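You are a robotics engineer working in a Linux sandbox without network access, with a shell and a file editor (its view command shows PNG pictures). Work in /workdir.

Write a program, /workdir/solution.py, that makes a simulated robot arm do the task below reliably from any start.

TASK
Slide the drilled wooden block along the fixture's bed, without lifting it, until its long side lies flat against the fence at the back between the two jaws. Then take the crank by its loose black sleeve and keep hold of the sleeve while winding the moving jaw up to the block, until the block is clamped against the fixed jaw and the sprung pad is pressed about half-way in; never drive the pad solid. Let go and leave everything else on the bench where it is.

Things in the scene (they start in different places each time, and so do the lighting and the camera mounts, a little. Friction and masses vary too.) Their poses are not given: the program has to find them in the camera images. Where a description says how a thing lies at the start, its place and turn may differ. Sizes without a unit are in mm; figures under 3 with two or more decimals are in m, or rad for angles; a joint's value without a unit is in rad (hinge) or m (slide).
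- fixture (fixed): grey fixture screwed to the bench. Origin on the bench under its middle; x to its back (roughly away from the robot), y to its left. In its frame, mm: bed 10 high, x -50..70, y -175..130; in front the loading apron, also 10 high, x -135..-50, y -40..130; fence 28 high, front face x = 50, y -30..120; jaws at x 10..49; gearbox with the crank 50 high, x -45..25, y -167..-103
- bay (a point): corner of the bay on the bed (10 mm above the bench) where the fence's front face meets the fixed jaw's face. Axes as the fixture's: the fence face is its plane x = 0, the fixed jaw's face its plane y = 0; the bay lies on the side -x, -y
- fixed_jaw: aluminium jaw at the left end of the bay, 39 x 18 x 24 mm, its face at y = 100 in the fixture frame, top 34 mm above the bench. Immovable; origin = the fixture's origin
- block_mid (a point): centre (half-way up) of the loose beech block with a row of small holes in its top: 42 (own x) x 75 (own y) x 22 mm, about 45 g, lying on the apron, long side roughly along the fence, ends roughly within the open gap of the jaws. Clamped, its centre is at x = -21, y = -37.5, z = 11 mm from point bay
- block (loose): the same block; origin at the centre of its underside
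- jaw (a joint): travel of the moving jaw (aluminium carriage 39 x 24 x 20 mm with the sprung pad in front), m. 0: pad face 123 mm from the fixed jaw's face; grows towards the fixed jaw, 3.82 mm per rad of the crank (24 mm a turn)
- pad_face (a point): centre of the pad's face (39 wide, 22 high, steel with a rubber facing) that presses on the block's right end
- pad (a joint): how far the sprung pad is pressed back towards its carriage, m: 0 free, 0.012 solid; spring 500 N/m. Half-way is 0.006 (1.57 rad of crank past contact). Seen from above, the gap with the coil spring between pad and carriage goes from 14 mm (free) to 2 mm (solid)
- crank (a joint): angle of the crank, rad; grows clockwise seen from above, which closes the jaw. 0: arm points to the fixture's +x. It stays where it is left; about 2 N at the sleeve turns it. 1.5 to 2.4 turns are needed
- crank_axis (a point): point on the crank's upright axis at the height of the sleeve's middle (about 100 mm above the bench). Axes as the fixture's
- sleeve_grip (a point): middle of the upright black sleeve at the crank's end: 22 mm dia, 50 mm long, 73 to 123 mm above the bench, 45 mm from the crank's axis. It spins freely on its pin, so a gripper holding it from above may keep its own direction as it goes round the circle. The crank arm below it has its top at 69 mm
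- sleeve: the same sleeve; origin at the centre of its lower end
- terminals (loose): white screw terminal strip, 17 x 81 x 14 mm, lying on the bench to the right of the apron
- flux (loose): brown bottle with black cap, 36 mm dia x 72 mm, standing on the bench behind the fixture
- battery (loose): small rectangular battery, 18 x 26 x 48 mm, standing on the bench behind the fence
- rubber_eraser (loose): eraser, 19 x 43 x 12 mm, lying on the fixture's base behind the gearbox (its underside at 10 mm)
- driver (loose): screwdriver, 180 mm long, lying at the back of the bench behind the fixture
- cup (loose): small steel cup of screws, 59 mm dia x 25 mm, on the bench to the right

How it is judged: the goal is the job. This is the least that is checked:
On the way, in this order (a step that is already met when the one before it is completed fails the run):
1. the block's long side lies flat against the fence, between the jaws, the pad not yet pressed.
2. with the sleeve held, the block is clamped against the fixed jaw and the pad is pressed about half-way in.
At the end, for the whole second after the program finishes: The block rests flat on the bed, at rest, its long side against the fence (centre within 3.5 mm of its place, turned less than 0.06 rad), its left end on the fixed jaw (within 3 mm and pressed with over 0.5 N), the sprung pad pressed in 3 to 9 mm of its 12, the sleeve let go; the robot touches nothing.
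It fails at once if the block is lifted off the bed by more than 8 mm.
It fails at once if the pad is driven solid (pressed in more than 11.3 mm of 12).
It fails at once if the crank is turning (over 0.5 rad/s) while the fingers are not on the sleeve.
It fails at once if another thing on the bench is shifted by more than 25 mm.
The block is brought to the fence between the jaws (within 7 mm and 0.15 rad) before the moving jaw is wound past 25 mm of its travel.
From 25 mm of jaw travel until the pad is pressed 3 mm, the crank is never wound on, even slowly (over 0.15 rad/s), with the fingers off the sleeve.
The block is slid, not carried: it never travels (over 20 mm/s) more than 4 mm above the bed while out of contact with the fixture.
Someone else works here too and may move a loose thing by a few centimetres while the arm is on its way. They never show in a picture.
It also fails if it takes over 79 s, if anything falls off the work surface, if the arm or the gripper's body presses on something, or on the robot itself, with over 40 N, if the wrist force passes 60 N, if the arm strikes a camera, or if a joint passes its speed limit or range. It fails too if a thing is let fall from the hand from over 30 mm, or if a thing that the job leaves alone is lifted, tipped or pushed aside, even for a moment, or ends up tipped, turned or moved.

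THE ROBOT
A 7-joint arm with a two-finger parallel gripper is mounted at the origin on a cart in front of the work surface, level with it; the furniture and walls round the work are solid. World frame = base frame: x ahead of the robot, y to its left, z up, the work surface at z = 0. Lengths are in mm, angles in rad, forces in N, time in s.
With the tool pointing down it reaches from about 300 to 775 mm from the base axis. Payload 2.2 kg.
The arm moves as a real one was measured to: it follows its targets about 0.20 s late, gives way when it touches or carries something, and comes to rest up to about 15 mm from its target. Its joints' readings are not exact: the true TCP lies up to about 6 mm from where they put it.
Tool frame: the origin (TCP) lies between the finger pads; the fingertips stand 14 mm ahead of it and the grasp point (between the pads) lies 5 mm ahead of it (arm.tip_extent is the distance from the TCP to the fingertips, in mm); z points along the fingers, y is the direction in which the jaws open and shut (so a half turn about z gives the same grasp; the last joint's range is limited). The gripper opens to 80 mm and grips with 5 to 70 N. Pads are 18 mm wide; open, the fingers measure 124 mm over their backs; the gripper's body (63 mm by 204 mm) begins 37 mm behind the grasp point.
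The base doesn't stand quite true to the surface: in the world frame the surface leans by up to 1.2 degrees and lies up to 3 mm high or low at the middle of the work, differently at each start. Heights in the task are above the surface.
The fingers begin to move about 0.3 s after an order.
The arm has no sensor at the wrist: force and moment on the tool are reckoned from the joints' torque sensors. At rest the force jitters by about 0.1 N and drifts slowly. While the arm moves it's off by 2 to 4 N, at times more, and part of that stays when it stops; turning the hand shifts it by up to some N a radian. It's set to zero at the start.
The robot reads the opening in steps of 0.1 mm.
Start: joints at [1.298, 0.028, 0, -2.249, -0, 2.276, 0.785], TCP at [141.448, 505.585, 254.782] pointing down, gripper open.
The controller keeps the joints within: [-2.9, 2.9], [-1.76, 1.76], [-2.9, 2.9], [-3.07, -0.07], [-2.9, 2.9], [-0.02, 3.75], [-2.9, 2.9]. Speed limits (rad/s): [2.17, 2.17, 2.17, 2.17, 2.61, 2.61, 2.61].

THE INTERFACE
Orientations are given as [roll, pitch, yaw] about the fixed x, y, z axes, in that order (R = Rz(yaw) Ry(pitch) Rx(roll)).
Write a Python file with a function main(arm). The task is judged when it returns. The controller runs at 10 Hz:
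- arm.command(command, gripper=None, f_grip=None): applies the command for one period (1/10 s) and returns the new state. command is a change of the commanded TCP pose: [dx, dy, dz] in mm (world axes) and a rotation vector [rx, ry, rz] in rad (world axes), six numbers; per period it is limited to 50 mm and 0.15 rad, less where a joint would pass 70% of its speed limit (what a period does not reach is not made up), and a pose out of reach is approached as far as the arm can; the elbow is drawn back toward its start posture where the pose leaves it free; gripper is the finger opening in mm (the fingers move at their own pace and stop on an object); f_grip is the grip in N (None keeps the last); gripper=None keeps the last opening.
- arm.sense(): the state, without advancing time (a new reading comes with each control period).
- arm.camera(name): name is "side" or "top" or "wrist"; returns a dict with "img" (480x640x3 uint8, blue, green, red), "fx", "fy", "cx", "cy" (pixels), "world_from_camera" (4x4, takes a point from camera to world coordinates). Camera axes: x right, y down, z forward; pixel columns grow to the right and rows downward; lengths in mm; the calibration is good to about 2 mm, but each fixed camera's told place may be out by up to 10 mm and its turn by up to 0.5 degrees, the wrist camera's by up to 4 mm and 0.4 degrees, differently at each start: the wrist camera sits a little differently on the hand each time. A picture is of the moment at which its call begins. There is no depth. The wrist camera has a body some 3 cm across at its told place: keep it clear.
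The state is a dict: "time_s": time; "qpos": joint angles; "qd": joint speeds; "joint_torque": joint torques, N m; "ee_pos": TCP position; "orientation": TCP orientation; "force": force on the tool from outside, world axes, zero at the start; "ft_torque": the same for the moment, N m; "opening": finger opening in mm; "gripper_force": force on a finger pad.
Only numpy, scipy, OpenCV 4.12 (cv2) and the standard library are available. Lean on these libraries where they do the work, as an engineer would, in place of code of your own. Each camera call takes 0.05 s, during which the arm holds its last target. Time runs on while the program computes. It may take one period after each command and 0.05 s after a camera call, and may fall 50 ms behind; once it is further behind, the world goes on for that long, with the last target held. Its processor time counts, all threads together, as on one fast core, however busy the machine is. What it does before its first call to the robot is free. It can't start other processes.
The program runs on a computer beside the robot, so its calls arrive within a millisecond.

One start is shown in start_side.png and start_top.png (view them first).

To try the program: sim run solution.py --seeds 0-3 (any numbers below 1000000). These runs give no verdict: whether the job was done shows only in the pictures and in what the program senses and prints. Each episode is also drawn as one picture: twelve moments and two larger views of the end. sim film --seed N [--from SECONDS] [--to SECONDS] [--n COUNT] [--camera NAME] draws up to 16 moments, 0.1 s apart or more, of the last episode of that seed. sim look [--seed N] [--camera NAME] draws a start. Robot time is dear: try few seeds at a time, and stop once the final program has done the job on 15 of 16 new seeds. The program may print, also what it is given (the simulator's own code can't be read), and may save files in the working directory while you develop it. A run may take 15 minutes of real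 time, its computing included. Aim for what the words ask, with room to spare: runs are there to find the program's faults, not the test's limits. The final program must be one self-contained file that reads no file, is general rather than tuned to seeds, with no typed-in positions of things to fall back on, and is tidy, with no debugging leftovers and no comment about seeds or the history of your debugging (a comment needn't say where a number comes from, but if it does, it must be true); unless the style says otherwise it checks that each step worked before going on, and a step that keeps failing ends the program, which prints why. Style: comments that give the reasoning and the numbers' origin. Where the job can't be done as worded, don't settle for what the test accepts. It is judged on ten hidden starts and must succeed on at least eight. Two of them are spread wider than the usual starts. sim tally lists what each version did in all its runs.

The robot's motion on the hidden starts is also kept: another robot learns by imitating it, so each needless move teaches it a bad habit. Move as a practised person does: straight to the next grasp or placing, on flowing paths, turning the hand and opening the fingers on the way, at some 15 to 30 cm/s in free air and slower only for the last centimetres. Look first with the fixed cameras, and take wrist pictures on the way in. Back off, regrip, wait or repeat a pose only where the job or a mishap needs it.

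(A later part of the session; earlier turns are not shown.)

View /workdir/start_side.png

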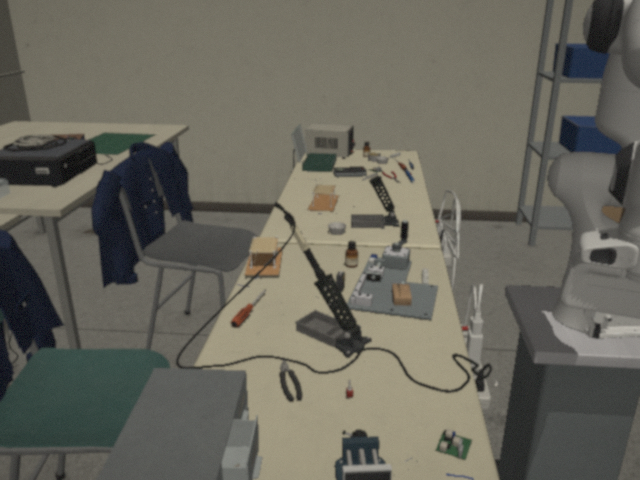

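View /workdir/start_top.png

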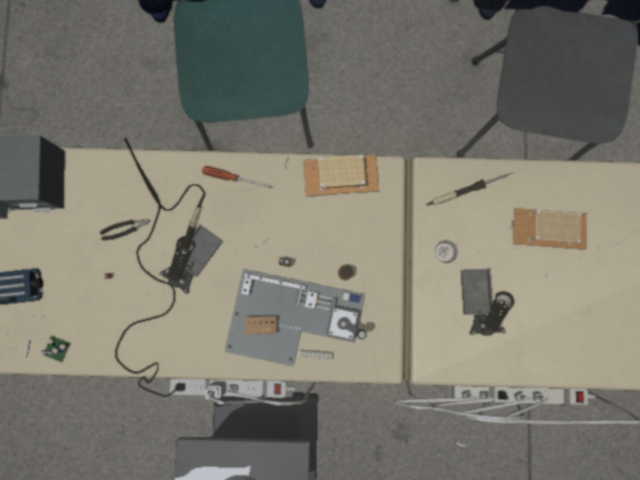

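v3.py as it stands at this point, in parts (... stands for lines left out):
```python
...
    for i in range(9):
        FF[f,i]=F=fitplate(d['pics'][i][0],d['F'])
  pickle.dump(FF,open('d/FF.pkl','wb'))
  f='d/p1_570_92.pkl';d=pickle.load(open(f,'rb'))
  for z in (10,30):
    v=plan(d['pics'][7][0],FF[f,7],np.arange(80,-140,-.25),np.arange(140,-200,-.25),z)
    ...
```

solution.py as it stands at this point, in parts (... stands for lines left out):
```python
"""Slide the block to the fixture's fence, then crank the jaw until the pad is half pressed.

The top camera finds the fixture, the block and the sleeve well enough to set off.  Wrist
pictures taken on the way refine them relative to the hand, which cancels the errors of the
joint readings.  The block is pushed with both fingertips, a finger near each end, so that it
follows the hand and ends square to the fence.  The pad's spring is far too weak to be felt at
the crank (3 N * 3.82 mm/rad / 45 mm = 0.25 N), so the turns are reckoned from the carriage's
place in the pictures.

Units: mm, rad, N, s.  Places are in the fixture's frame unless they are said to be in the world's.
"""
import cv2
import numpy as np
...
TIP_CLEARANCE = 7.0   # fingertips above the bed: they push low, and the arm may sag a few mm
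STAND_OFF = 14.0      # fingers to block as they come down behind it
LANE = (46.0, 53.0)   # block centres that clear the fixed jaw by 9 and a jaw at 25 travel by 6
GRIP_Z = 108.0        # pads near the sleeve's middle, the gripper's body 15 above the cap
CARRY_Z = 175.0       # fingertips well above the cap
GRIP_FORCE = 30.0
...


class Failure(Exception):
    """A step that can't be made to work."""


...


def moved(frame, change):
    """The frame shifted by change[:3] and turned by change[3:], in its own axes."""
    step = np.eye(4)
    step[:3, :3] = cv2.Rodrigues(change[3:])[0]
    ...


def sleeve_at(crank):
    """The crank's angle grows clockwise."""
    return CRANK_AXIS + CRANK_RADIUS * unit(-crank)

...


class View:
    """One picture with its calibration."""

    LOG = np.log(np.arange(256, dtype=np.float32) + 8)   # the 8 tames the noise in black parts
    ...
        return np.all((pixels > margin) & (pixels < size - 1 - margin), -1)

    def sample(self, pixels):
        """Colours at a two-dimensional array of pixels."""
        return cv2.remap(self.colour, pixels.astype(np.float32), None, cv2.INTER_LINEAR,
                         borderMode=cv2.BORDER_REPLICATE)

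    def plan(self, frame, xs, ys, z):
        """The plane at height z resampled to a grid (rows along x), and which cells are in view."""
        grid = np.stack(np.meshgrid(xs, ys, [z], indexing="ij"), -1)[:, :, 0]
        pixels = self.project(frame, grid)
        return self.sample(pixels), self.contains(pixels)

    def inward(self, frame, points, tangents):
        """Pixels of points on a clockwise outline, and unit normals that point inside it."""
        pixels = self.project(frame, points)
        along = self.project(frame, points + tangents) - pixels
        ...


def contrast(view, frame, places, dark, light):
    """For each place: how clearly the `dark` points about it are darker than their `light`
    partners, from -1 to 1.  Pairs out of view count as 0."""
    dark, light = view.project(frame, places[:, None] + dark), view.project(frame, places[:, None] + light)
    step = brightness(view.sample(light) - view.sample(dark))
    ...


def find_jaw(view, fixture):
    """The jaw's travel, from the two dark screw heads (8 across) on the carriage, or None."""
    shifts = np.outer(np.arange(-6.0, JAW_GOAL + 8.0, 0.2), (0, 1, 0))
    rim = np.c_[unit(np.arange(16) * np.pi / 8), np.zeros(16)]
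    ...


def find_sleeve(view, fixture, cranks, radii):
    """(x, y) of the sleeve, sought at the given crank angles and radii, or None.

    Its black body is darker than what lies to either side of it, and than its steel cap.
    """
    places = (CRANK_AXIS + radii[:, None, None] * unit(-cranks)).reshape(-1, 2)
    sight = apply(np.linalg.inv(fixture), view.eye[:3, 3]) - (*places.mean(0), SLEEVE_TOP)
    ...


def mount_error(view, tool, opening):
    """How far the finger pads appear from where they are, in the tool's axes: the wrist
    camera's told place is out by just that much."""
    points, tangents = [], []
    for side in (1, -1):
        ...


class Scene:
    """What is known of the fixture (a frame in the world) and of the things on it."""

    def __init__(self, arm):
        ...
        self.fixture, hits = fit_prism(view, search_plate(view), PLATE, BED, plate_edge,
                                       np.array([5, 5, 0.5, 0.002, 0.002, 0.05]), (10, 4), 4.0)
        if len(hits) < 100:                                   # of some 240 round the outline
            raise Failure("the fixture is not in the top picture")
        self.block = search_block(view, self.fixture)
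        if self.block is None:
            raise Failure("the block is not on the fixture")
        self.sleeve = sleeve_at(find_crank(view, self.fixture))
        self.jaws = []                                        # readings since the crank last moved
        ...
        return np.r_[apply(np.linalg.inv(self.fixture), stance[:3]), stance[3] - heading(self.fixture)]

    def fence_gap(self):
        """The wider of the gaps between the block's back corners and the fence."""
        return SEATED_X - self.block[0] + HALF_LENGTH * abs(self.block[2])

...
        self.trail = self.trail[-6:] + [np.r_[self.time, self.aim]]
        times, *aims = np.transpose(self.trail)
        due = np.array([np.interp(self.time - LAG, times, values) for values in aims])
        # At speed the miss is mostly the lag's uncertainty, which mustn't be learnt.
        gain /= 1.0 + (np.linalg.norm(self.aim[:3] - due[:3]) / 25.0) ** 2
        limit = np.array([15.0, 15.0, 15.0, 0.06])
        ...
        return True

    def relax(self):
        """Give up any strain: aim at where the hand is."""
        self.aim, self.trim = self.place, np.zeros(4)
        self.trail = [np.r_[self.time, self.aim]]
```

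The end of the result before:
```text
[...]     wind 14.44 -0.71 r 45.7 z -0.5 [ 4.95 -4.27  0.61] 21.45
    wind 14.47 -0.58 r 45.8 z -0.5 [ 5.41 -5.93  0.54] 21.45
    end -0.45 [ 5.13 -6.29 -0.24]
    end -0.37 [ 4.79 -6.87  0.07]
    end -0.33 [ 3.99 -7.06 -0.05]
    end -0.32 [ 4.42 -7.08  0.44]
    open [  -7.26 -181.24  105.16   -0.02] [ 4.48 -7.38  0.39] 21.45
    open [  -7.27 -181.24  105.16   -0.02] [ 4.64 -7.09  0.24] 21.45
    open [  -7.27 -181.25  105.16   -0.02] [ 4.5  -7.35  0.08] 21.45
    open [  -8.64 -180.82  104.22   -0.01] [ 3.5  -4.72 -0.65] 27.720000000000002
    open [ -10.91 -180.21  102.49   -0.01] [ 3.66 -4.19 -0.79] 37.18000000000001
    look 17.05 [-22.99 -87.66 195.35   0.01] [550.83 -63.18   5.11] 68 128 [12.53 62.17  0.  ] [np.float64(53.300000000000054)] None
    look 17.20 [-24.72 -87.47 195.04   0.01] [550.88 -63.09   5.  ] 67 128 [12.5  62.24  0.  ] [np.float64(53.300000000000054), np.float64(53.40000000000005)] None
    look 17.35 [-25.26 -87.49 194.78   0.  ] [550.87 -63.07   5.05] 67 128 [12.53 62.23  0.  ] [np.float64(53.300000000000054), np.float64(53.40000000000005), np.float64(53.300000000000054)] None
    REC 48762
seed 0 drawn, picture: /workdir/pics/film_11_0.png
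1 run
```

```bash
cd /workdir; sim film --seed 0 --from 4.4 --to 8.9 --n 16 --camera wrist
```

```text
picture: /workdir/pics/part_0_0.png
```

View /workdir/pics/part_0_0.png

View /workdir/pics/film_11_0.png

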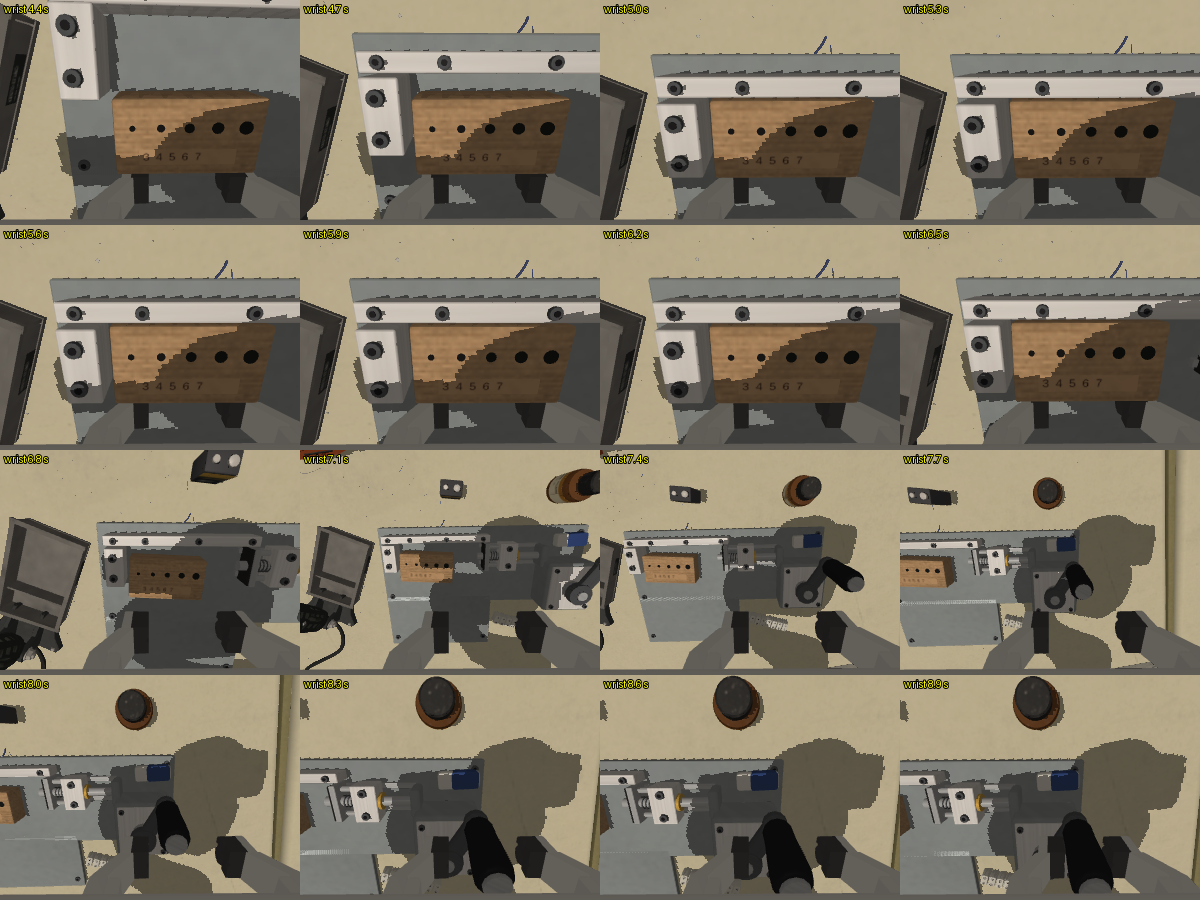

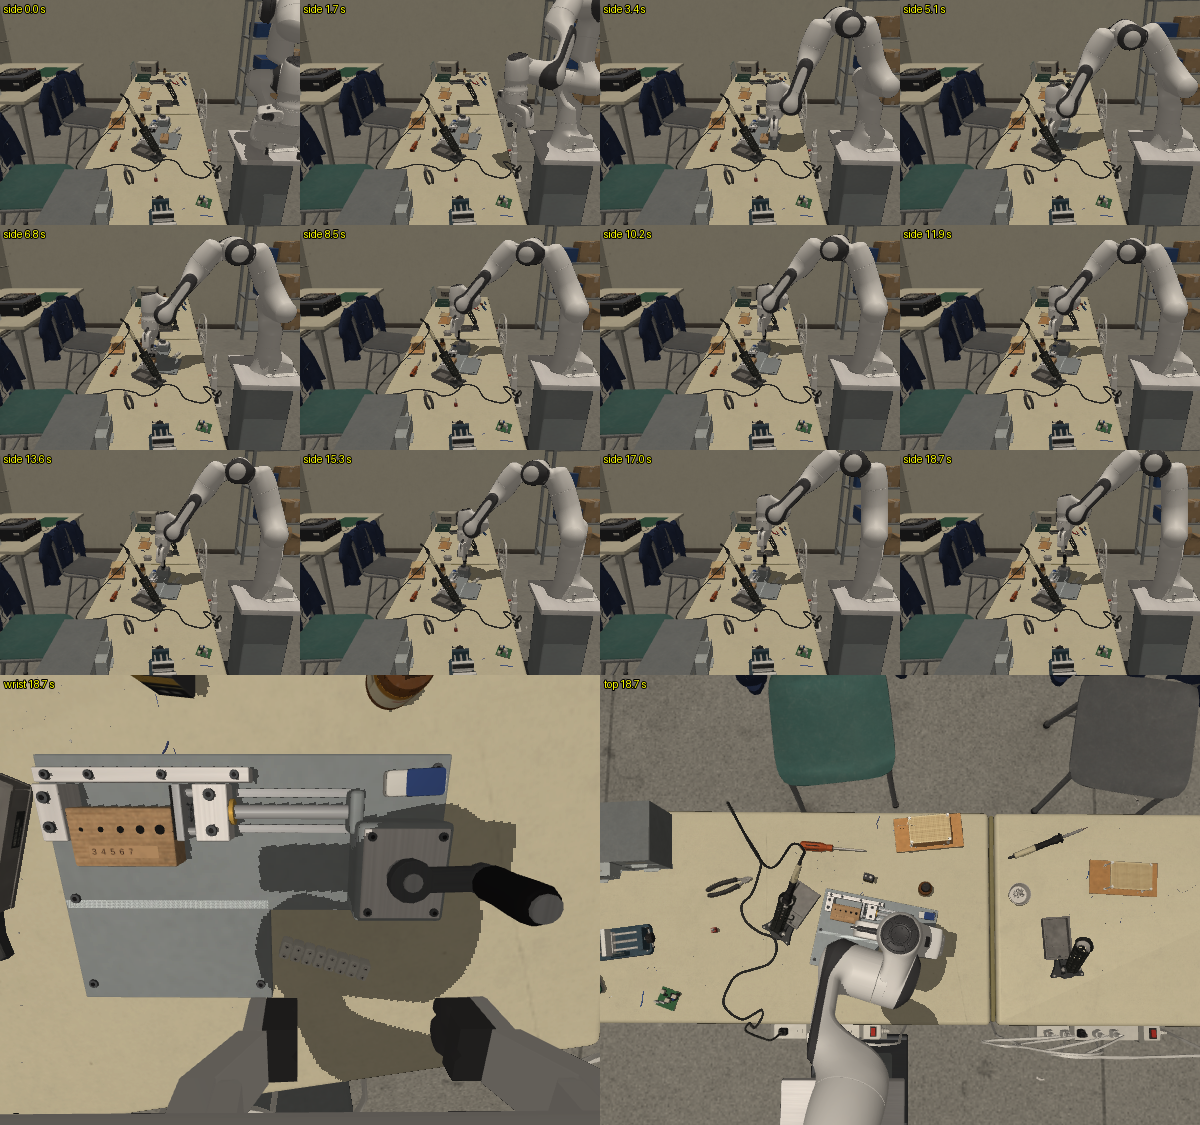

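```bash
cd /workdir; cat > solution.py <<'E'
"""Slide the block to the fixture's fence, then crank the jaw until the pad is half pressed.

The top camera finds the fixture, the block and the crank well enough to set off.  Wrist
pictures taken on the way refine them relative to the hand, which cancels the errors of the
joint readings.  The block is pushed with both fingertips, one near each end, so that it follows
the hand and ends square to the fence.  The pad's spring is too weak to be felt at the crank
(3 N * 3.82 mm/rad / 45 mm = 0.25 N), so the winding is counted off from the jaw's place in the
pictures, and the result is checked in a last picture.

Units: mm, rad, N, s.  Places are in the fixture's frame unless they are said to be in the world's.
"""
from collections import namedtuple

import cv2
import numpy as np
from scipy.interpolate import BSpline
from scipy.ndimage import gaussian_filter1d
from scipy.optimize import least_squares
from scipy.spatial.transform import Rotation

# Geometry from the task's description.  Outlines run clockwise seen from above.
BED = 10.0
PLATE = np.array([(70, 130), (70, -175), (-50, -175), (-50, -40), (-135, -40), (-135, 130)], float)
FENCE_X, FENCE_TOP = 50.0, 28.0
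JAW_FRONT_X, FIXED_JAW_Y, FIXED_JAW_TOP = 10.0, 100.0, 34.0
HALF_WIDTH, HALF_LENGTH, BLOCK_HEIGHT = 21.0, 37.5, 22.0
SEATED_X, CLAMPED_Y = FENCE_X - HALF_WIDTH, FIXED_JAW_Y - HALF_LENGTH
OPEN_PAD_Y = FIXED_JAW_Y - 123.0                  # the pad's face at zero jaw travel
JAW_PER_RAD = 3.82
PAD_GOAL = 6.0
JAW_GOAL = CLAMPED_Y - HALF_LENGTH - OPEN_PAD_Y + PAD_GOAL   # 54: the pad is half pressed
CRANK_AXIS = np.array([-10.0, -135.0])            # the middle of the gearbox
CRANK_RADIUS, ARM_TOP = 45.0, 69.0
SLEEVE_DIAMETER, SLEEVE_TOP = 22.0, 123.0

# Geometry measured in wrist pictures.
FENCE_THICKNESS = 10.0
CARRIAGE_SCREWS = np.array([(17.5, -57.0, 35.0), (42.0, -57.0, 35.0)])  # heads, at zero travel
CAP_TOP = 125.0                                   # the steel cap on the sleeve
FINGER_HALF_WIDTH = 8.6
# Edges of a finger's black pad, as tool x, distance behind the gripping face, tool z.
FINGER_RIM = np.array([[(8.4, 1.0, 10.0), (8.4, 9.0, 10.0)], [(8.4, 9.0, 10.0), (8.7, 8.9, -4.7)],
                       [(8.7, 7.7, -4.7), (-8.6, 7.7, -4.7)], [(-8.6, 7.7, -4.7), (-8.6, 1.0, -4.7)]])

# Choices.
OPENING = 44.0        # both fingers bear within the block's length, and clear the sleeve by 11 a side
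END_OPENING = 14.0    # both fingers bear within the block's width
TIP_CLEARANCE = 7.0   # fingertips above the bed: low, so as not to tip the block, but the arm may sag
STAND_OFF = 14.0      # fingers to block as they come down behind it
LANE = (45.0, 51.0)   # block centres that clear the fixed jaw by 11, and a jaw at 25 travel by 5
MOUTH_X = JAW_FRONT_X - HALF_WIDTH - 7.0          # the block is in its lane by here, 7 before the jaws
MAX_SLANT = 0.55      # sideways per forward motion that the fingers' friction is trusted to give
GRIP_Z = 109.0        # pads near the sleeve's middle, the gripper's body 16 above the cap
CARRY_Z = 185.0       # fingertips well above the cap, and the whole bay in the wrist camera's view
GRIP_FORCE = 30.0
FREE_SPEED, PUSH_SPEED, CRANK_SPEED = 270.0, 110.0, 125.0
PERIOD, LAG = 0.1, 0.2
TRIES = 3
LAST_START = 62.0     # a step takes up to 15 s, and 79 s are allowed


class Failure(Exception):
    """A step that can't be made to work."""


def moved(frame, change):
    """The frame shifted by change[:3] and turned by change[3:], in its own axes."""
    step = np.eye(4)
    step[:3, :3] = cv2.Rodrigues(change[3:])[0]
    step[:3, 3] = change[:3]
    return frame @ step


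def pose(x, y, z, yaw):
    return moved(np.eye(4), np.array([x, y, z, 0.0, 0.0, yaw]))


def apply(frame, points):
    return np.asarray(points, float) @ frame[:3, :3].T + frame[:3, 3]


def heading(frame):
    return np.arctan2(frame[1, 0], frame[0, 0])


def wrap(angle, period=2 * np.pi):
    return (angle + period / 2) % period - period / 2


def unit(angle):
    return np.stack([np.cos(angle), np.sin(angle)], -1)


def rectangle(x0, x1, y0, y1):
    return np.array([(x1, y1), (x1, y0), (x0, y0), (x0, y1)], float)


def sleeve_at(crank):
    """The crank's angle grows clockwise."""
    return CRANK_AXIS + CRANK_RADIUS * unit(-crank)


def crank_of(sleeve):
    return -np.arctan2(sleeve[1] - CRANK_AXIS[1], sleeve[0] - CRANK_AXIS[0])


# ---------------------------------------------------------------------------------- vision
# Colours are logarithms, so a shadow leaves the differences between channels nearly unchanged.
# A "step" is the colour just inside an outline less the colour just outside it.

def brightness(colour):
    return colour.mean(-1)


def blueness(colour):
    return colour[..., 0] - (colour[..., 1] + colour[..., 2]) / 2


def redness(colour):
    return colour[..., 2] - colour[..., 1]


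def saturate(value, half):
    """Squashes to -1..1, so that many fair edges outvote a few strong ones."""
    return value / (np.abs(value) + half)


def plate_edge(step):
    """The plate is bluer than the bench.  It is also darker, which counts for less: so are shadows."""
    return saturate(blueness(step), 0.12) + 0.45 * saturate(-brightness(step), 0.15)


def metal_edge(step):
    return saturate(brightness(step), 0.25)


def wood_edge(step):
    return saturate(redness(step), 0.2)


# An upright prism as it shows in a picture: by the top edge of each side, except that a side
# facing the camera shows by its edge at height `foot`, or not at all if that is None.
Part = namedtuple("Part", "outline top foot strength")
FIXTURE_PARTS = [
    Part(PLATE, BED, 0.0, plate_edge),
    Part(rectangle(FENCE_X, FENCE_X + FENCE_THICKNESS, -30, 120), FENCE_TOP, FENCE_TOP, metal_edge),
    Part(rectangle(JAW_FRONT_X, 49, FIXED_JAW_Y, 118), FIXED_JAW_TOP, FIXED_JAW_TOP, metal_edge)]
BLOCK_PART = Part(rectangle(-HALF_WIDTH, HALF_WIDTH, -HALF_LENGTH, HALF_LENGTH), BLOCK_HEIGHT, 0.0, wood_edge)


class View:
    """One picture with its calibration."""

    LOG = np.log(np.arange(256, dtype=np.float32) + 8)   # the 8 tames the noise in black parts

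    def __init__(self, camera, correction=0.0):
        self.colour = cv2.GaussianBlur(cv2.LUT(camera["img"], self.LOG), (3, 3), 0.6)
        self.focal = np.array([camera["fx"], camera["fy"]])
        self.centre = np.array([camera["cx"], camera["cy"]])
        self.eye = np.array(camera["world_from_camera"], float)
        self.eye[:3, 3] += correction
        self.from_world = np.linalg.inv(self.eye)

    def eye_in(self, frame):
        return apply(np.linalg.inv(frame), self.eye[:3, 3])

    def project(self, frame, points):
        seen = apply(self.from_world @ frame, points)
        return seen[..., :2] / np.maximum(seen[..., 2:], 1.0) * self.focal + self.centre

    def contains(self, pixels):
        size = np.array(self.colour.shape[1::-1])
        return np.all((pixels > 3) & (pixels < size - 4), -1)

    def shows(self, frame, points):
        return self.contains(self.project(frame, points)).all()

    def sample(self, pixels):
        """Colours at a two-dimensional array of pixels."""
        return cv2.remap(self.colour, pixels.astype(np.float32), None, cv2.INTER_LINEAR,
                         borderMode=cv2.BORDER_REPLICATE)

    def plan(self, frame, xs, ys, z):
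        """The plane at height z resampled to a grid (rows along x), and which cells are in view."""
        grid = np.stack(np.meshgrid(xs, ys, [z], indexing="ij"), -1)[:, :, 0]
        pixels = self.project(frame, grid)
        return self.sample(pixels), self.contains(pixels)

    def inward(self, frame, points, tangents):
        """Pixels of points on a clockwise outline, and unit normals that point inside it."""
        pixels = self.project(frame, points)
        along = self.project(frame, points + tangents) - pixels
        along /= np.linalg.norm(along, axis=1, keepdims=True) + 1e-9
        return pixels, np.c_[-along[:, 1], along[:, 0]]


def silhouette(part, eye, spacing):
    """Points and tangents along the part's outline as seen from `eye`."""
    rows = [np.empty((0, 6))]
    for a, b in zip(part.outline, np.roll(part.outline, -1, 0)):
        length = np.linalg.norm(b - a)
        along = (b - a) / length
        height = part.foot if (eye[:2] - a) @ (-along[1], along[0]) > 0 else part.top
        if height is not None:
            run = np.arange(3.0, length - 2.9, spacing)
            rows.append(np.r_[a, height, along, 0.0] + np.outer(run, np.r_[along, np.zeros(4)]))
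    return np.hsplit(np.vstack(rows), 2)


def seek_edges(view, frame, part, spacing, span):
    """The part's best edge within `span` pixels across its outline, wherever it is clear:
    the outline's points and tangents, the normals in the picture and the edge's pixels."""
    points, tangents = silhouette(part, view.eye_in(frame), spacing)
    pixels, normals = view.inward(frame, points, tangents)
    offsets = np.arange(-span, span + 0.1, 0.5)
    profile = view.sample(pixels[:, None] + offsets[:, None] * normals[:, None])
    # 7.5 scales the smoothed slope at a step to about the step's height.
    score = part.strength(7.5 * gaussian_filter1d(profile, 2.0, axis=1, order=1, mode="nearest"))
    edges = pixels + offsets[score.argmax(1), None] * normals
    clear = (score.max(1) > 0.35) & view.contains(pixels) & view.contains(edges)
    return points[clear], tangents[clear], normals[clear], edges[clear]


def fit_parts(view, frame, parts, doubt, reaches, spacing):
    """Move a frame until its parts' outlines lie on the picture's edges.

    `doubt` is the frame's uncertainty in its six freedoms; `reaches` are the ever shorter
    distances over which edges are sought.  Returns the frame, and how many points met an edge
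    on sides along its x and on sides along its y.
    """
    change = np.zeros(6)
    per_mm = view.focal[0] / (view.eye_in(frame)[2] - parts[0].top)
    for reach in reaches:
        span = max(reach * per_mm, 2.0)
        found = [seek_edges(view, moved(frame, change * doubt), part, spacing, span) for part in parts]
        points, tangents, normals, edges = (np.vstack(column) for column in zip(*found))
        if len(points) < 12:
            return frame, np.zeros(2)

        def misses(change):
            return ((view.project(moved(frame, change * doubt), points) - edges) * normals).sum(1)

        def residuals(change):
            # Far misses are shadows or things in front, so their pull is capped.  Neighbouring
            # points err together, so each counts as good to 2 pixels only.
            miss = misses(change)
            return np.r_[miss / np.hypot(1.0, 2.5 * miss / span) / 2.0, change]

        change = least_squares(residuals, change, method="lm", ftol=1e-3).x
    met = np.abs(misses(change)) < max(1.0, 0.6 * per_mm)
    return moved(frame, change * doubt), np.abs(tangents[met, :2]).sum(0)


def search_plate(view):
    """The fixture's frame to a few mm: the place and turn, anywhere in front of the robot, at
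    which the plate's whole outline has the best edges."""
    cell, half = 4.0, 140
    span = np.arange(-half, half) * cell
    middle = pose(550.0, 0.0, 0.0, 0.0)                       # of the arm's reach
    colour = cv2.GaussianBlur(view.plan(middle, span, span, BED)[0], (0, 0), 0.7)
    points, tangents = silhouette(FIXTURE_PARTS[0], np.zeros(3), 3 * cell)
    cells = np.round(points[:, :2] / cell).astype(int)
    inward = np.round(np.c_[tangents[:, 1], -tangents[:, 0]]).astype(int)
    edge = np.abs(cells).max() + 1
    best = (-np.inf,)
    for yaw in np.arange(-0.8, 0.81, 0.04):                   # its back is roughly away from the robot
        turn = cv2.getRotationMatrix2D((half, half), -np.degrees(yaw), 1.0)
        turned = cv2.warpAffine(colour, turn, colour.shape[:2], borderMode=cv2.BORDER_REPLICATE)
        strength = {}
        for axis, way in enumerate(((1, 0), (0, 1))):
            strength[way] = plate_edge(np.roll(turned, -1, axis) - np.roll(turned, 1, axis))
            strength[-way[0], -way[1]] = -strength[way]
        score = sum(strength[tuple(way)][edge + row:row - edge, edge + col:col - edge]
                    for (row, col), way in zip(cells, inward))
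        _, top, _, (col, row) = cv2.minMaxLoc(score)
        best = max(best, (top, span[row + edge], span[col + edge], yaw))
    return middle @ pose(0.0, 0.0, 0.0, best[3]) @ pose(best[1], best[2], 0.0, 0.0)


def search_block(view, fixture):
    """Rough (x, y, yaw) of the block, the red blob of its size on or about the plate, or None."""
    cell = 2.0
    xs, ys = np.arange(-180.0, 66.0, cell), np.arange(-80.0, 160.0, cell)
    colour, shown = view.plan(fixture, xs, ys, BED + BLOCK_HEIGHT)
    if shown.mean() < 0.1:
        return None
    red = cv2.blur(redness(colour), (3, 3))
    wood = np.sort(red[shown])[-200]                          # the block covers some 800 cells
    # Beech is some 0.3 redder than the plate and 0.2 redder than the bench.
    mask = cv2.morphologyEx(((red > wood - 0.1) & shown).astype(np.uint8), cv2.MORPH_OPEN, np.ones((3, 3)))
    blobs = cv2.findContours(mask, cv2.RETR_EXTERNAL, cv2.CHAIN_APPROX_SIMPLE)[0]
    if not blobs:
        return None
    (col, row), (a, b), turn = cv2.minAreaRect(max(blobs, key=cv2.contourArea))
    if not (30 < min(a, b) * cell < 70 and 60 < max(a, b) * cell < 105):   # its sides may show too
        return None
    yaw = wrap(-np.radians(turn) + (0.0 if a > b else np.pi / 2), np.pi)
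    return np.array([xs[0] + row * cell, ys[0] + col * cell, yaw])


def find_block(view, fixture, guess):
    """(x, y, yaw) of the block, fitted from a guess; None unless an end and a long side are clear."""
    # In the bay the fence or the pad may hide the block's foot.
    part = BLOCK_PART if guess[0] < JAW_FRONT_X else BLOCK_PART._replace(foot=None)
    frame, met = fit_parts(view, fixture @ pose(*guess[:2], BED, guess[2]), [part],
                           np.array([10, 10, 1, 0.002, 0.002, 0.2]), (12, 5, 2), 2.0)
    if met[0] < 12 or met[1] < 22:                            # an end has 19 points, a long side 35
        return None
    frame = np.linalg.inv(fixture) @ frame
    return np.array([frame[0, 3], frame[1, 3], heading(frame)])


def contrast(view, frame, places, dark, light):
    """For each place: how clearly the `dark` points about it are darker than their `light`
    partners, from -1 to 1.  Pairs out of view count as 0."""
    dark, light = view.project(frame, places[:, None] + dark), view.project(frame, places[:, None] + light)
    step = brightness(view.sample(light) - view.sample(dark))
    return (saturate(step, 0.25) * view.contains(light)).mean(1)


def crest(places, score, within):
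    """The middle of the score's highest crest, which is steadier than its very top, and that top."""
    top = score.argmax()
    near = np.linalg.norm(places - places[top], axis=1) < within
    return places[near & (score >= score[top] - 0.12 * abs(score[top]))].mean(0), score[top]


def find_crank(view, fixture):
    """The crank's angle in a distant picture, from its dark arm on the gearbox's bright lid."""
    cranks = np.arange(0.0, 2 * np.pi, 0.02)
    arm = np.outer(np.tile(np.linspace(16.0, 28.0, 6), 2), (1, 0, 0))
    lid = arm + np.outer(np.repeat((-13.0, 13.0), 6), (0, 1, 0))
    score = [contrast(view, fixture @ pose(*CRANK_AXIS, ARM_TOP, -crank), np.zeros((1, 3)), arm, lid)[0]
             for crank in cranks]
    return crank_of(crest(sleeve_at(cranks), np.array(score), 20.0)[0])


def find_jaw(view, fixture):
    """The jaw's travel, from the two dark screw heads (8 across) on the carriage, or None."""
    shifts = np.outer(np.arange(-6.0, JAW_GOAL + 8.0, 0.2), (0, 1, 0))
    if not view.shows(fixture, CARRIAGE_SCREWS + shifts[[0, -1], None]):
        return None                                           # with the screws out of view, something else might win
    rim = np.c_[unit(np.arange(16) * np.pi / 8), np.zeros(16)]
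    scores = [contrast(view, fixture, shifts + screw, 2.6 * rim, 5.4 * rim) for screw in CARRIAGE_SCREWS]
    shift, score = crest(shifts, np.minimum(*scores), 3.0)
    return shift[1] if score > 0.4 else None


def find_sleeve(view, fixture, cranks, radii):
    """(x, y) of the sleeve, sought at the given crank angles and radii, or None.

    Its black body is darker than what lies to either side of it, and than its steel cap.
    """
    places = (CRANK_AXIS + radii[:, None, None] * unit(-cranks)).reshape(-1, 2)
    sight = view.eye_in(fixture)[:2] - places.mean(0)
    bearing = np.arctan2(sight[1], sight[0])
    black, aside = SLEEVE_DIAMETER / 2 - 1.4, 2.8             # pairs straddle each edge evenly
    flanks = unit(bearing + np.repeat((-np.pi / 2, np.pi / 2), 8))
    heights = np.tile(np.linspace(SLEEVE_TOP - 40, SLEEVE_TOP - 2, 8), 2)
    rim = unit(bearing + np.linspace(-1.5, 1.5, 16))          # the cap hides the far half of the rim
    dark = np.r_[np.c_[black * flanks, heights], np.c_[black * rim, np.full(16, SLEEVE_TOP)]]
    light = np.r_[np.c_[(black + aside) * flanks, heights], np.c_[(black - aside) * rim, np.full(16, CAP_TOP)]]
    place, score = crest(places, contrast(view, fixture, np.c_[places, np.zeros(len(places))], dark, light), 5.0)
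    return place if score > 0.45 else None


def mount_error(view, tool, opening):
    """How far the finger pads appear from where they are, in the tool's axes: the wrist
    camera's told place is out by just that much.  Zero if the pads aren't clear."""
    points, tangents = [], []
    for side in (1, -1):
        for a, b in (FINGER_RIM + (0, opening / 2, 0)) * (1, side, 1):
            for share in np.linspace(0.15, 0.85, 6):
                points.append(a + share * (b - a))
                tangents.append(side * (b - a) / 10)
    points = np.array(points)
    normals = view.inward(tool, points, np.array(tangents))[1]
    best = np.zeros(3)
    for reach, count, width in ((4.8, 13, 2.5), (0.8, 9, 1.0)):   # the told place is within 4 mm
        axis = np.linspace(-reach, reach, count)
        shifts = best + np.stack(np.meshgrid(axis, axis, axis), -1).reshape(-1, 3)
        pixels = view.project(tool, points + shifts[:, None])
        step = brightness(view.sample(pixels - width * normals) - view.sample(pixels + width * normals))
        score = saturate(step, 0.3).mean(1)
        best = shifts[score.argmax()]
    return best if score.max() > 0.3 else np.zeros(3)


def tool_frame(state):
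    frame = np.eye(4)
    frame[:3, :3] = Rotation.from_euler("xyz", state["orientation"]).as_matrix()
    frame[:3, 3] = state["ee_pos"]
    return frame


class Scene:
    """What is known of the fixture (a frame in the world) and of the things on it."""

    def __init__(self, arm):
        self.arm = arm
        state = arm.sense()
        top, wrist = View(arm.camera("top")), View(arm.camera("wrist"))
        self.mount = mount_error(wrist, tool_frame(state), state["opening"])
        self.rough, met = fit_parts(top, search_plate(top), FIXTURE_PARTS,
                                    np.array([5, 5, 0.5, 0.002, 0.002, 0.05]), (10, 4), 4.0)
        if met.sum() < 140:                                   # of some 340 on the outlines
            raise Failure("the fixture is not in the top picture")
        self.fixture, self.locked = self.rough, False         # locked: well seen by the wrist camera
        self.block = search_block(top, self.fixture)
        if self.block is None:
            raise Failure("the block is not on the fixture")
        self.sleeve = sleeve_at(find_crank(top, self.fixture))
        self.jaws = []                                        # readings since the crank last moved
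        self.time = self.block_time = self.sleeve_time = -np.inf   # of the last wrist picture, and sightings

    def age(self, time):
        return self.arm.sense()["time_s"] - time

    def look(self, *things):
        """Refit the fixture in a wrist picture, then those of the things named that are in view."""
        state = self.arm.sense()
        self.time = state["time_s"]
        view = View(self.arm.camera("wrist"), -tool_frame(state)[:3, :3] @ self.mount)
        if self.locked:       # the joints' errors change by a few mm as the arm moves
            fixture, met = fit_parts(view, self.fixture, FIXTURE_PARTS,
                                     np.array([3, 3, 1.5, 0.005, 0.005, 0.01]), (8, 3, 1.5), 4.0)
            if met.sum() >= 20:
                self.fixture = fixture
        else:                 # the top camera may be out by 10 mm and by 0.5 degrees at 1.4 m
            fixture, met = fit_parts(view, self.rough, FIXTURE_PARTS[:1],
                                     np.array([15, 15, 4, 0.015, 0.015, 0.03]), (28, 10, 4, 2), 4.0)
            if met.min() < 12:
                return
            self.fixture, self.locked = fixture, met.min() >= 25
        if "block" in things and view.shows(self.fixture, [(*(self.block[:2] + (0, y)), BED + BLOCK_HEIGHT) for y in (-25, 25)]):
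            guess = search_block(view, self.fixture)
            block = find_block(view, self.fixture, self.block if guess is None else guess)
            if block is not None:
                self.block, self.block_time = block, self.time
        if "jaw" in things:
            jaw = find_jaw(view, self.fixture)
            if jaw is not None:
                self.jaws.append(jaw)
        if "sleeve" in things and view.shows(self.fixture, (*self.sleeve, CAP_TOP)):
            sleeve = find_sleeve(view, self.fixture, crank_of(self.sleeve) + np.arange(-0.4, 0.4, 0.012),
                                 CRANK_RADIUS + np.arange(-4.0, 4.1, 0.5))
            if sleeve is not None:
                self.sleeve, self.sleeve_time = sleeve, self.time

    def world(self, places):
        """Hand places (x, y, z, yaw) from the fixture's frame into the world's."""
        places = np.asarray(places, float)
        return np.concatenate([apply(self.fixture, places[..., :3]), places[..., 3:] + heading(self.fixture)], -1)

    def local(self, place):
        return np.r_[apply(np.linalg.inv(self.fixture), place[:3]), place[3] - heading(self.fixture)]

    def fence_gap(self):
        """The wider of the gaps between the block's back corners and the fence."""
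        return SEATED_X - self.block[0] + HALF_LENGTH * abs(self.block[2])

    def seated(self):
        return self.fence_gap() < 2.5 and self.block[1] < CLAMPED_Y + 2.5

    def crank(self):
        """The crank's angle with its whole turns, or None if the jaw's readings don't bear it out.
        The sleeve gives the angle finely; the jaw, 24 mm a turn, says which turn it is."""
        if not self.jaws:
            return None
        by_jaw = np.median(self.jaws) / JAW_PER_RAD
        difference = wrap(crank_of(self.sleeve) - by_jaw)
        return by_jaw + difference if abs(difference) * JAW_PER_RAD < 3.0 else None


# ---------------------------------------------------------------------------------- motion

class Hand:
    """Moves the downward-pointing hand; its places are (x, y, z, yaw) in the world."""

    def __init__(self, arm):
        self.arm = arm
        self.state = arm.sense()
        self.target = self.place               # what the controller has been told
        self.opening = OPENING
        self.push_z = BED + TIP_CLEARANCE + arm.tip_extent
        self.relax()

    @property
    def time(self):
        return self.state["time_s"]

    @property
    def place(self):
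        return np.r_[self.state["ee_pos"], self.state["orientation"][2]]

    def relax(self):
        """Give up any strain: aim at where the hand is."""
        self.aim, self.trim = self.place, np.zeros(4)
        self.trail = [np.r_[self.time, self.aim]]

    def step(self, aim, gain=0.25):
        """One period.  Joint friction leaves the arm several mm off its target, so its miss
        against the aim of LAG ago is integrated into a trim."""
        self.aim = np.array(aim)
        change = self.aim + self.trim - self.target
        change /= max(1.0, np.linalg.norm(change[:3]) / 48.0, abs(change[3]) / 0.14)   # the controller's limits
        self.target = self.target + change
        self.state = self.arm.command([*change[:3], 0.0, 0.0, change[3]], gripper=self.opening, f_grip=GRIP_FORCE)
        self.trail = self.trail[-6:] + [np.r_[self.time, self.aim]]
        times, *aims = np.transpose(self.trail)
        due = np.array([np.interp(self.time - LAG, times, values) for values in aims])
        # At speed the miss is mostly the lag's uncertainty, which mustn't be learnt.
        gain /= 1.0 + (np.linalg.norm(self.aim[:3] - due[:3]) / 25.0) ** 2
        limit = np.array([15.0, 15.0, 15.0, 0.06])
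        self.trim = np.clip(self.trim + gain * (due - self.place), -limit, limit)

    def glide(self, route, speed, watch=None):
        """Follow a smooth curve from here along the control points `route()`, easing in and out.

        `watch(distance left)` is called every period; it may take pictures, or give a reason to
        stop.  The route is asked for afresh each time and its changes are blended in.  Returns
        None on arrival, or else why the hand stopped.
        """
        start, rest_force = self.aim, self.state["force"]
        shares = np.linspace(0.0, 1.0, 200)
        share, pace, blend, left = 0.0, 0.0, np.zeros(4), np.inf
        while share < 1.0 or np.linalg.norm(blend[:3]) > 1.0:
            trouble = watch(left) if watch and share > 0.0 else None
            if trouble:
                return trouble
            controls = np.vstack([start, route()])
            curve = BSpline(np.r_[0, 0, np.linspace(0, 1, len(controls) - 1), 1, 1], controls, 2)
            # A radian of turn counts as 220 mm, which keeps the turning within the controller's limit.
            lengths = np.r_[0, np.linalg.norm(np.diff(curve(shares), axis=0) * (1, 1, 1, 220), axis=1).cumsum()]
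            blend = 0.55 * (self.aim - curve(share))
            done = np.interp(share, shares, lengths)
            period = PERIOD + min(self.arm.sense()["time_s"] - self.time, 0.05)   # a picture takes time
            pace = min(speed, pace + 450.0 * period, 12.0 + np.sqrt(2 * 220.0 * max(lengths[-1] - done - 3.0, 0.0)))
            done += pace * period
            share, left = np.interp(done, lengths, shares), max(lengths[-1] - done, 0.0)
            self.step(curve(share) + blend)
            if np.linalg.norm(self.state["force"] - rest_force) > 16.0:   # well over the reading's errors
                self.relax()
                return "the hand ran into something"
        return None


# ---------------------------------------------------------------------------------- the job
# Each step returns None if it worked, or else what went wrong.

def way_out(hand, scene):
    """Control points that take the hand up clear of whatever it is at.

    From the block it draws well back first: fingers that rise while touching would flick the
    block's edge up, and the arm loses some 6 mm on reversing and drifts forward as it rises.
    """
    x, y, z, yaw = scene.local(hand.place)
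    if z > CARRY_Z - 30.0:
        return []
    hand.relax()
    if z > GRIP_Z - 30.0:
        return [(x, y, SLEEVE_TOP + 30.0, yaw), (x, y, CARRY_Z, yaw)]
    back = (x, y) - 26.0 * unit(yaw)
    return [(*back, z + 2.0, yaw), (*back, z + 45.0, yaw), (*back, CARRY_Z, yaw)]


def lane_for(block):
    """The y nearest to the lane that a slanting push can reach before the jaws."""
    room = MAX_SLANT * max(MOUTH_X - block[0], 0.0)
    return block[1] + np.clip(np.clip(block[1], *LANE) - block[1], -room, room)


def direction_for(block):
    """Where to push: 0, to the fence, unless the block must first go sideways to miss a jaw."""
    off = lane_for(block) - np.mean(LANE)
    in_bay = block[0] > JAW_FRONT_X - HALF_WIDTH + 5.0
    return 0.0 if in_bay or abs(off) < 10.0 else -np.sign(off) * np.pi / 2


def behind(block, direction, gap, z):
    """The hand's place with its fingers `gap` short of the face that sends the block in `direction`."""
    if direction:     # along the fixture's axis, to spare the last joint's range; a turned block's corner stands out
        yaw, depth = direction, HALF_LENGTH + HALF_WIDTH * abs(np.sin(block[2]))
    else:
        yaw, depth = block[2], HALF_WIDTH
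    return np.r_[block[:2] - (depth + FINGER_HALF_WIDTH + gap) * unit(yaw), z, yaw]


def come_behind(hand, scene, direction):
    """Swing over and come down behind the block, watching it on the way in case it is moved."""
    out, start = way_out(hand, scene), scene.local(hand.aim)
    hand.opening = END_OPENING if direction else OPENING
    began = hand.time

    def route():
        end = behind(scene.block, direction, STAND_OFF, hand.push_z)
        # Stay high, and have most of the turn done, by the time the fixture comes into view.
        lead_in = out or [start + (0.55, 0.55, 0.15, 0.75) * (end - start)]
        return scene.world([*lead_in, (*end[:2], CARRY_Z, end[3]), end])

    def watch(left):
        if left < 260.0 and scene.age(scene.time) > 0.25:
            scene.look("block")
        if 10.0 < left < 50.0 and not (scene.locked and scene.block_time > began):
            return "the block was not seen on the way down"
        return None

    return hand.glide(route, FREE_SPEED, watch)


def push_sideways(hand, scene, direction):
    first = scene.block
    last = np.array([first[0], np.mean(LANE), 0.0])
    places = [behind(block, direction, 0.0, hand.push_z) for block in (first, last)]
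    trouble = hand.glide(lambda: scene.world(places), PUSH_SPEED)
    for _ in range(2):                                        # the arm's lag
        hand.step(hand.aim)
    scene.block = last
    scene.look("block")
    return trouble


def push_to_fence(hand, scene):
    """Steer the block into its lane, squaring it on the way, and press it home."""
    first, lane, slip = scene.block, lane_for(scene.block), 0.0
    xs = np.r_[MOUTH_X, MOUTH_X + 8.0] if first[0] < MOUTH_X - 4.0 else np.r_[(first[0] + SEATED_X) / 2]

    def route():
        blocks = [first] + [np.array([x, lane - slip, 0.0]) for x in (*xs, SEATED_X + 1.5)]
        return scene.world([behind(block, 0.0, 0.0, hand.push_z) for block in blocks])

    def watch(left):
        nonlocal slip
        if left > 10.0 and scene.age(scene.time) > 0.25:
            scene.look("block")
            if scene.block_time == scene.time:
                place = scene.local(hand.place)
                slip = (scene.block[:2] - place[:2]) @ unit(place[3] + np.pi / 2)
        # Beyond 13 mm, a finger is about to lose the block's end.
        return "the block slipped along the fingers" if abs(slip) > 13.0 else None

    trouble = hand.glide(route, PUSH_SPEED, watch)
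    if trouble:
        return trouble
    for _ in range(8):        # the arm gives about 2 mm per N, so these 12 mm press with a few N only
        hand.step(hand.aim + np.r_[1.5 * unit(hand.aim[3]), 0.0, 0.0], gain=0.0)
        scene.look("block")
        if scene.block_time == scene.time and scene.fence_gap() < 1.0:
            break
    return None if scene.seated() else "the block did not reach the fence"


def seat_block(hand, scene):
    direction = direction_for(scene.block)
    trouble = come_behind(hand, scene, direction)
    if trouble:
        return trouble
    if direction:
        return push_sideways(hand, scene, direction)
    if direction_for(scene.block):
        return "the block has been moved in front of a jaw"
    return push_to_fence(hand, scene)


def take_sleeve(hand, scene):
    """Cross to the sleeve, checking the block and reading the jaw on the way, and grip it."""
    out = way_out(hand, scene) or [scene.local(hand.aim)]
    hand.opening = OPENING
    began = hand.time

    def route():
        return scene.world(out + [(*scene.sleeve, z, 0.0) for z in (CARRY_Z, SLEEVE_TOP + 25.0, GRIP_Z)])

    def watch(left):
        if left > 15.0 and scene.age(scene.time) > 0.25:
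            scene.look("block", "jaw", "sleeve")
        if left < 45.0:                                       # the fingertips near the cap
            if not scene.seated():
                return "the block has left the fence"
            if scene.sleeve_time < began or scene.crank() is None:
                return "the sleeve or the jaw was not seen"
        return None

    trouble = hand.glide(route, FREE_SPEED, watch)
    if trouble:
        return trouble
    # The last millimetres close slowly, so that the finger that touches first can't kick the crank.
    for opening in (29.0, 26.0, 24.0, 22.0, 20.0, 0.0, 0.0, 0.0, 0.0, 0.0, 0.0, 0.0):
        hand.opening = opening
        hand.step(hand.aim, gain=0.3 if hand.state["opening"] > 26.0 else 0.0)
        if holding(hand):
            return None
    return "the fingers missed the sleeve"


def holding(hand):
    return abs(hand.state["opening"] - SLEEVE_DIAMETER) < 2.5 and hand.state["gripper_force"] > GRIP_FORCE / 2


def wind(hand, scene):
    """Lead the sleeve round its circle until the crank, read from the hand's place, is at its goal."""
    crank = lead = scene.crank()
    goal = JAW_GOAL / JAW_PER_RAD
    way = np.sign(goal - crank)
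    hand.relax()
    offset = scene.local(hand.place) - np.r_[sleeve_at(crank), 0.0, 0.0]   # as the sleeve was gripped
    rest_force, pace, turning = hand.state["force"], 0.0, 0.0
    deadline = hand.time + 3.0 + abs(goal - crank) * 2 * CRANK_RADIUS / CRANK_SPEED
    scene.jaws, trouble = [], None
    while way * (goal - crank) > 0.05 and not trouble:        # 0.05 rad is 0.2 mm of the pad
        # Friction makes the crank trail the hand's aim by a varying angle, so the pace is set by
        # what is left once the arm's lag has run out.
        left = max(way * (goal - crank - turning * LAG), 0.0)
        pace = min(CRANK_SPEED / CRANK_RADIUS, pace + 0.7, 3.0 * left + 0.15)
        lead = np.clip(lead + way * pace * PERIOD, crank - 1.4, crank + 1.4)
        hand.step(scene.world(np.r_[sleeve_at(lead), 0.0, 0.0] + offset), gain=0.0)
        turned = wrap(crank_of(scene.local(hand.place) - offset) - crank)
        crank, turning = crank + turned, turned / PERIOD
        if not holding(hand):
            trouble = "the sleeve slipped from the fingers"
        elif hand.time > deadline or np.linalg.norm(hand.state["force"] - rest_force) > 35.0:
            trouble = "the crank is stuck"
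    scene.sleeve = sleeve_at(crank)
    return trouble


def let_go(hand):
    """Unload the arm and open the fingers; in the 0.3 s before they move, the crank comes to rest."""
    hand.relax()
    hand.opening = OPENING
    for _ in range(10):
        hand.step(hand.aim, gain=0.0)
        if hand.state["opening"] > SLEEVE_DIAMETER + 4.0:
            break


def rise_and_check(hand, scene):
    """Rise from the sleeve to where the bay is in view, and see that the block is clamped."""
    out = way_out(hand, scene) or [scene.local(hand.aim)]
    began = hand.time
    trouble = hand.glide(lambda: scene.world(out + [(out[-1][0], -110.0, CARRY_Z + 10.0, 0.0)]), FREE_SPEED)
    if trouble:
        return trouble
    for _ in range(5):
        hand.step(hand.aim, gain=0.0)
        scene.look("block", "jaw")
        if scene.block_time > began and len(scene.jaws) >= 2:
            break
    else:
        return "the block or the jaw was not seen after winding"
    pad = OPEN_PAD_Y + np.median(scene.jaws) - (scene.block[1] - HALF_LENGTH)
    jaw_gap = CLAMPED_Y - scene.block[1]
    print(f"gap to the fence {scene.fence_gap():.1f} mm, to the fixed jaw {jaw_gap:.1f} mm, pad in {pad:.1f} mm")
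    if not scene.seated() or abs(jaw_gap) > 2.5 or abs(pad - PAD_GOAL) > 2.5:
        return "the block is not clamped as it should be"
    return None


def clamp(hand, scene):
    trouble = take_sleeve(hand, scene) or wind(hand, scene)
    if hand.opening < OPENING:
        let_go(hand)
    return trouble or rise_and_check(hand, scene)


def do_job(hand, scene):
    """Do whichever step the scene calls for, until the block is clamped or a step keeps failing."""
    failures = {seat_block: 0, clamp: 0}
    while hand.time < LAST_START:
        step = clamp if scene.seated() else seat_block
        trouble = step(hand, scene)
        if trouble:
            print(f"{hand.time:.1f} s: {trouble}")
            failures[step] += 1
            if failures[step] == TRIES:
                raise Failure(trouble)
        elif step is clamp:
            return
    raise Failure("no time is left")


def main(arm):
    hand = scene = None
    try:
        scene = Scene(arm)
        hand = Hand(arm)
        do_job(hand, scene)
        print("done: the block is clamped")
    except Failure as reason:
        print(f"gave up: {reason}")
        out = way_out(hand, scene) if hand else []
        if out:
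            hand.glide(lambda: scene.world(out), FREE_SPEED)
E
cat > t4.py <<'E'
from solution import *
import pickle,glob,time
np.set_printoptions(precision=2, suppress=True,linewidth=170)
d=pickle.load(open('d/p1_570_92.pkl','rb'))
c=dict(d['top']);O=[]
for f in sorted(glob.glob('d/top/*')):
    c['img']=cv2.imread(f);v=View(c);t=time.time();F0=search_plate(v);t=time.time()-t
    F,h=fit_parts(v,F0,FIXTURE_PARTS,np.array([5,5,20,.02,.02,.05]),(10,4),4.)
    g=search_block(v,F);an=find_crank(v,F);cap=sleeve_at(an)
    print(f,F0[:2,3]-F[:2,3],'%.2f'%(heading(F)-heading(F0)),h,g,'%.2f'%(an%6.283),'%.2f'%t)
E
OMP_NUM_THREADS=1 python3 t4.py
```

```text
d/top/look_41.png [-1.34 -1.12] 0.00 [121. 218.] [-68.58  38.64   0.2 ] 3.47 0.31
d/top/look_42.png [0.07 0.01] -0.00 [116. 208.] [-73.52  40.12  -0.22] 3.11 0.30
d/top/look_43.png [-0.63  0.8 ] -0.01 [116. 210.] [-79.31  55.99  -0.23] 0.32 0.31
d/top/look_44.png [-0.02  0.67] 0.00 [ 90. 217.] [-83.21  54.96  -0.29] 2.94 0.29
d/top/look_45.png [-0.19  2.51] 0.00 [120. 222.] [-63.3   47.76   0.13] 3.99 0.30
d/top/look_46.png [-2.06 -0.21] 0.01 [120. 210.] [-66.52  39.23  -0.09] 0.22 0.31
d/top/look_47.png [-2.02 -1.09] 0.03 [117. 202.] [-65.12  36.58   0.2 ] 2.78 0.32
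d/top/look_48.png [0.3  0.29] 0.01 [117. 215.] [-78.69  43.72   0.06] 2.33 0.33
d/top/look_49.png [-1.25  2.51] -0.01 [114. 222.] [-53.  48.   0.] 1.52 0.29
d/top/look_50.png [-2.42 -1.09] -0.01 [ 87. 205.] [-74.9   49.96   0.05] 0.68 0.30
d/top/look_51.png [-1.22  4.53] 0.01 [ 84. 218.] [-71.89  35.63   0.29] 1.06 0.30
d/top/look_52.png [-0.08  1.56] 0.00 [110. 216.] [-64.78  55.64  -0.23] 2.93 0.30
d/top/look_53.png [-2.1   0.89] 0.03 [117. 207.] [-70.04  56.19   0.2 ] 0.47 0.29
d/top/look_54.png [-2.57  0.72] 0.01 [120. 222.] [-63.32  53.66  -0.17] 2.47 0.30
d/top/look_55.png [-2.57  1.52] 0.01 [109. 213.] [-67.59  47.65  -0.24] 1.39 0.29
d/top/look_56.png [-1.24  1.93] 0.02 [116. 177.] [-84.67  39.47   0.17] 2.76 0.29
d/top/look_57.png [-0.45  1.69] -0.01 [121. 224.] [-57.54  47.31  -0.2 ] 0.23 0.29
d/top/look_58.png [-1.46 -1.12] 0.03 [121. 209.] [-54.65  52.11  -0.17] 3.59 0.29
d/top/look_59.png [-0.27  6.15] 0.02 [ 83. 213.] [-83.74  40.68   0.27] 0.42 0.30
d/top/look_60.png [-2.58  0.66] -0.01 [112. 216.] [-81.28  35.75  -0.07] 2.91 0.30
d/top/look_61.png [-1.72  2.78] -0.00 [116. 212.] [-59.78  52.95  -0.23] 1.97 0.29
d/top/look_62.png [-1.43  1.6 ] -0.00 [112. 211.] [-62.92  36.38  -0.2 ] 1.48 0.30
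d/top/look_63.png [-1.65  0.9 ] 0.02 [110. 203.] [-62.7   55.61   0.1 ] 0.15 0.29
d/top/look_64.png [-0.81  2.15] -0.01 [112. 211.] [-66.  43.   0.] 1.01 0.30
d/top/look_65.png [0.21 0.1 ] 0.03 [118. 217.] [-70.12  52.47   0.24] 2.46 0.31
d/top/look_66.png [0.72 2.62] 0.01 [120. 214.] [-82.53  35.12   0.24] 2.94 0.30
d/top/look_67.png [ 0.17 -0.34] 0.01 [105. 205.] [-62.7   46.29   0.22] 1.17 0.29
d/top/look_68.png [ 0.86 -1.34] 0.01 [100. 197.] [-74.97  44.3   -0.26] 1.61 0.28
d/top/look_69.png [-1.52 -0.32] -0.01 [115. 215.] [-55.  37.   0.] 0.49 0.28
d/top/look_70.png [-1.94  0.19] 0.02 [115. 216.] [-65.95  52.32  -0.17] 0.99 0.29
d/top/look_71.png [0.87 0.91] 0.03 [117. 221.] [-62.27  55.33  -0.1 ] 1.23 0.28
d/top/look_72.png [-0.32 -0.3 ] -0.01 [121. 215.] [-56.88  43.14   0.07] 3.16 0.29
d/top/look_73.png [-2.99  1.55] -0.01 [108. 207.] [-81.34  56.3    0.18] 1.33 0.28
d/top/look_74.png [-1.66 -0.13] 0.03 [118. 213.] [-65.82  40.66  -0.15] 0.14 0.28
d/top/look_75.png [-0.5   2.75] -0.01 [121. 219.] [-79.35  53.78  -0.08] 3.15 0.28
d/top/look_76.png [-2.94  1.75] 0.01 [121. 216.] [-67.79  52.01   0.05] 2.83 0.28
d/top/look_77.png [0.7  1.48] 0.00 [119. 220.] [-54.68  38.05   0.17] 2.49 0.28
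d/top/look_78.png [-0.34  2.04] -0.01 [117. 217.] [-53.69  42.62   0.22] 1.74 0.29
d/top/look_79.png [-2.47 -0.34] 0.00 [117. 219.] [-64.  54.   0.] 1.92 0.29
d/top/look_80.png [-1.6   2.54] 0.00 [121. 224.] [-63.4   36.06   0.3 ] 0.22 0.30
d/top/look_81.png [-3.1   0.53] 0.01 [115. 216.] [-78.  49.   0.] 2.32 0.30
d/top/look_82.png [-0.72  2.93] -0.01 [118. 213.] [-59.51  39.33   0.13] 2.15 0.30
d/top/look_83.png [-2.06  1.79] 0.00 [111. 222.] [-66.6   56.2   -0.32] 1.30 0.30
d/top/look_84.png [-1.55 -0.88] -0.01 [119. 220.] [-81.98  50.35   0.12] 2.00 0.29
d/top/look_85.png [-1.81  1.84] 0.01 [118. 211.] [-82.53  45.12  -0.22] 2.56 0.28
d/top/look_86.png [-2.04  3.12] -0.01 [109. 215.] [-69.37  50.34   0.27] 1.38 0.28
d/top/look_87.png [-0.78 -0.15] 0.02 [121. 224.] [-67.27  40.48  -0.08] 2.20 0.28
d/top/look_88.png [0.48 1.56] 0.02 [119. 216.] [-71.9   39.28   0.13] 3.96 0.28
```

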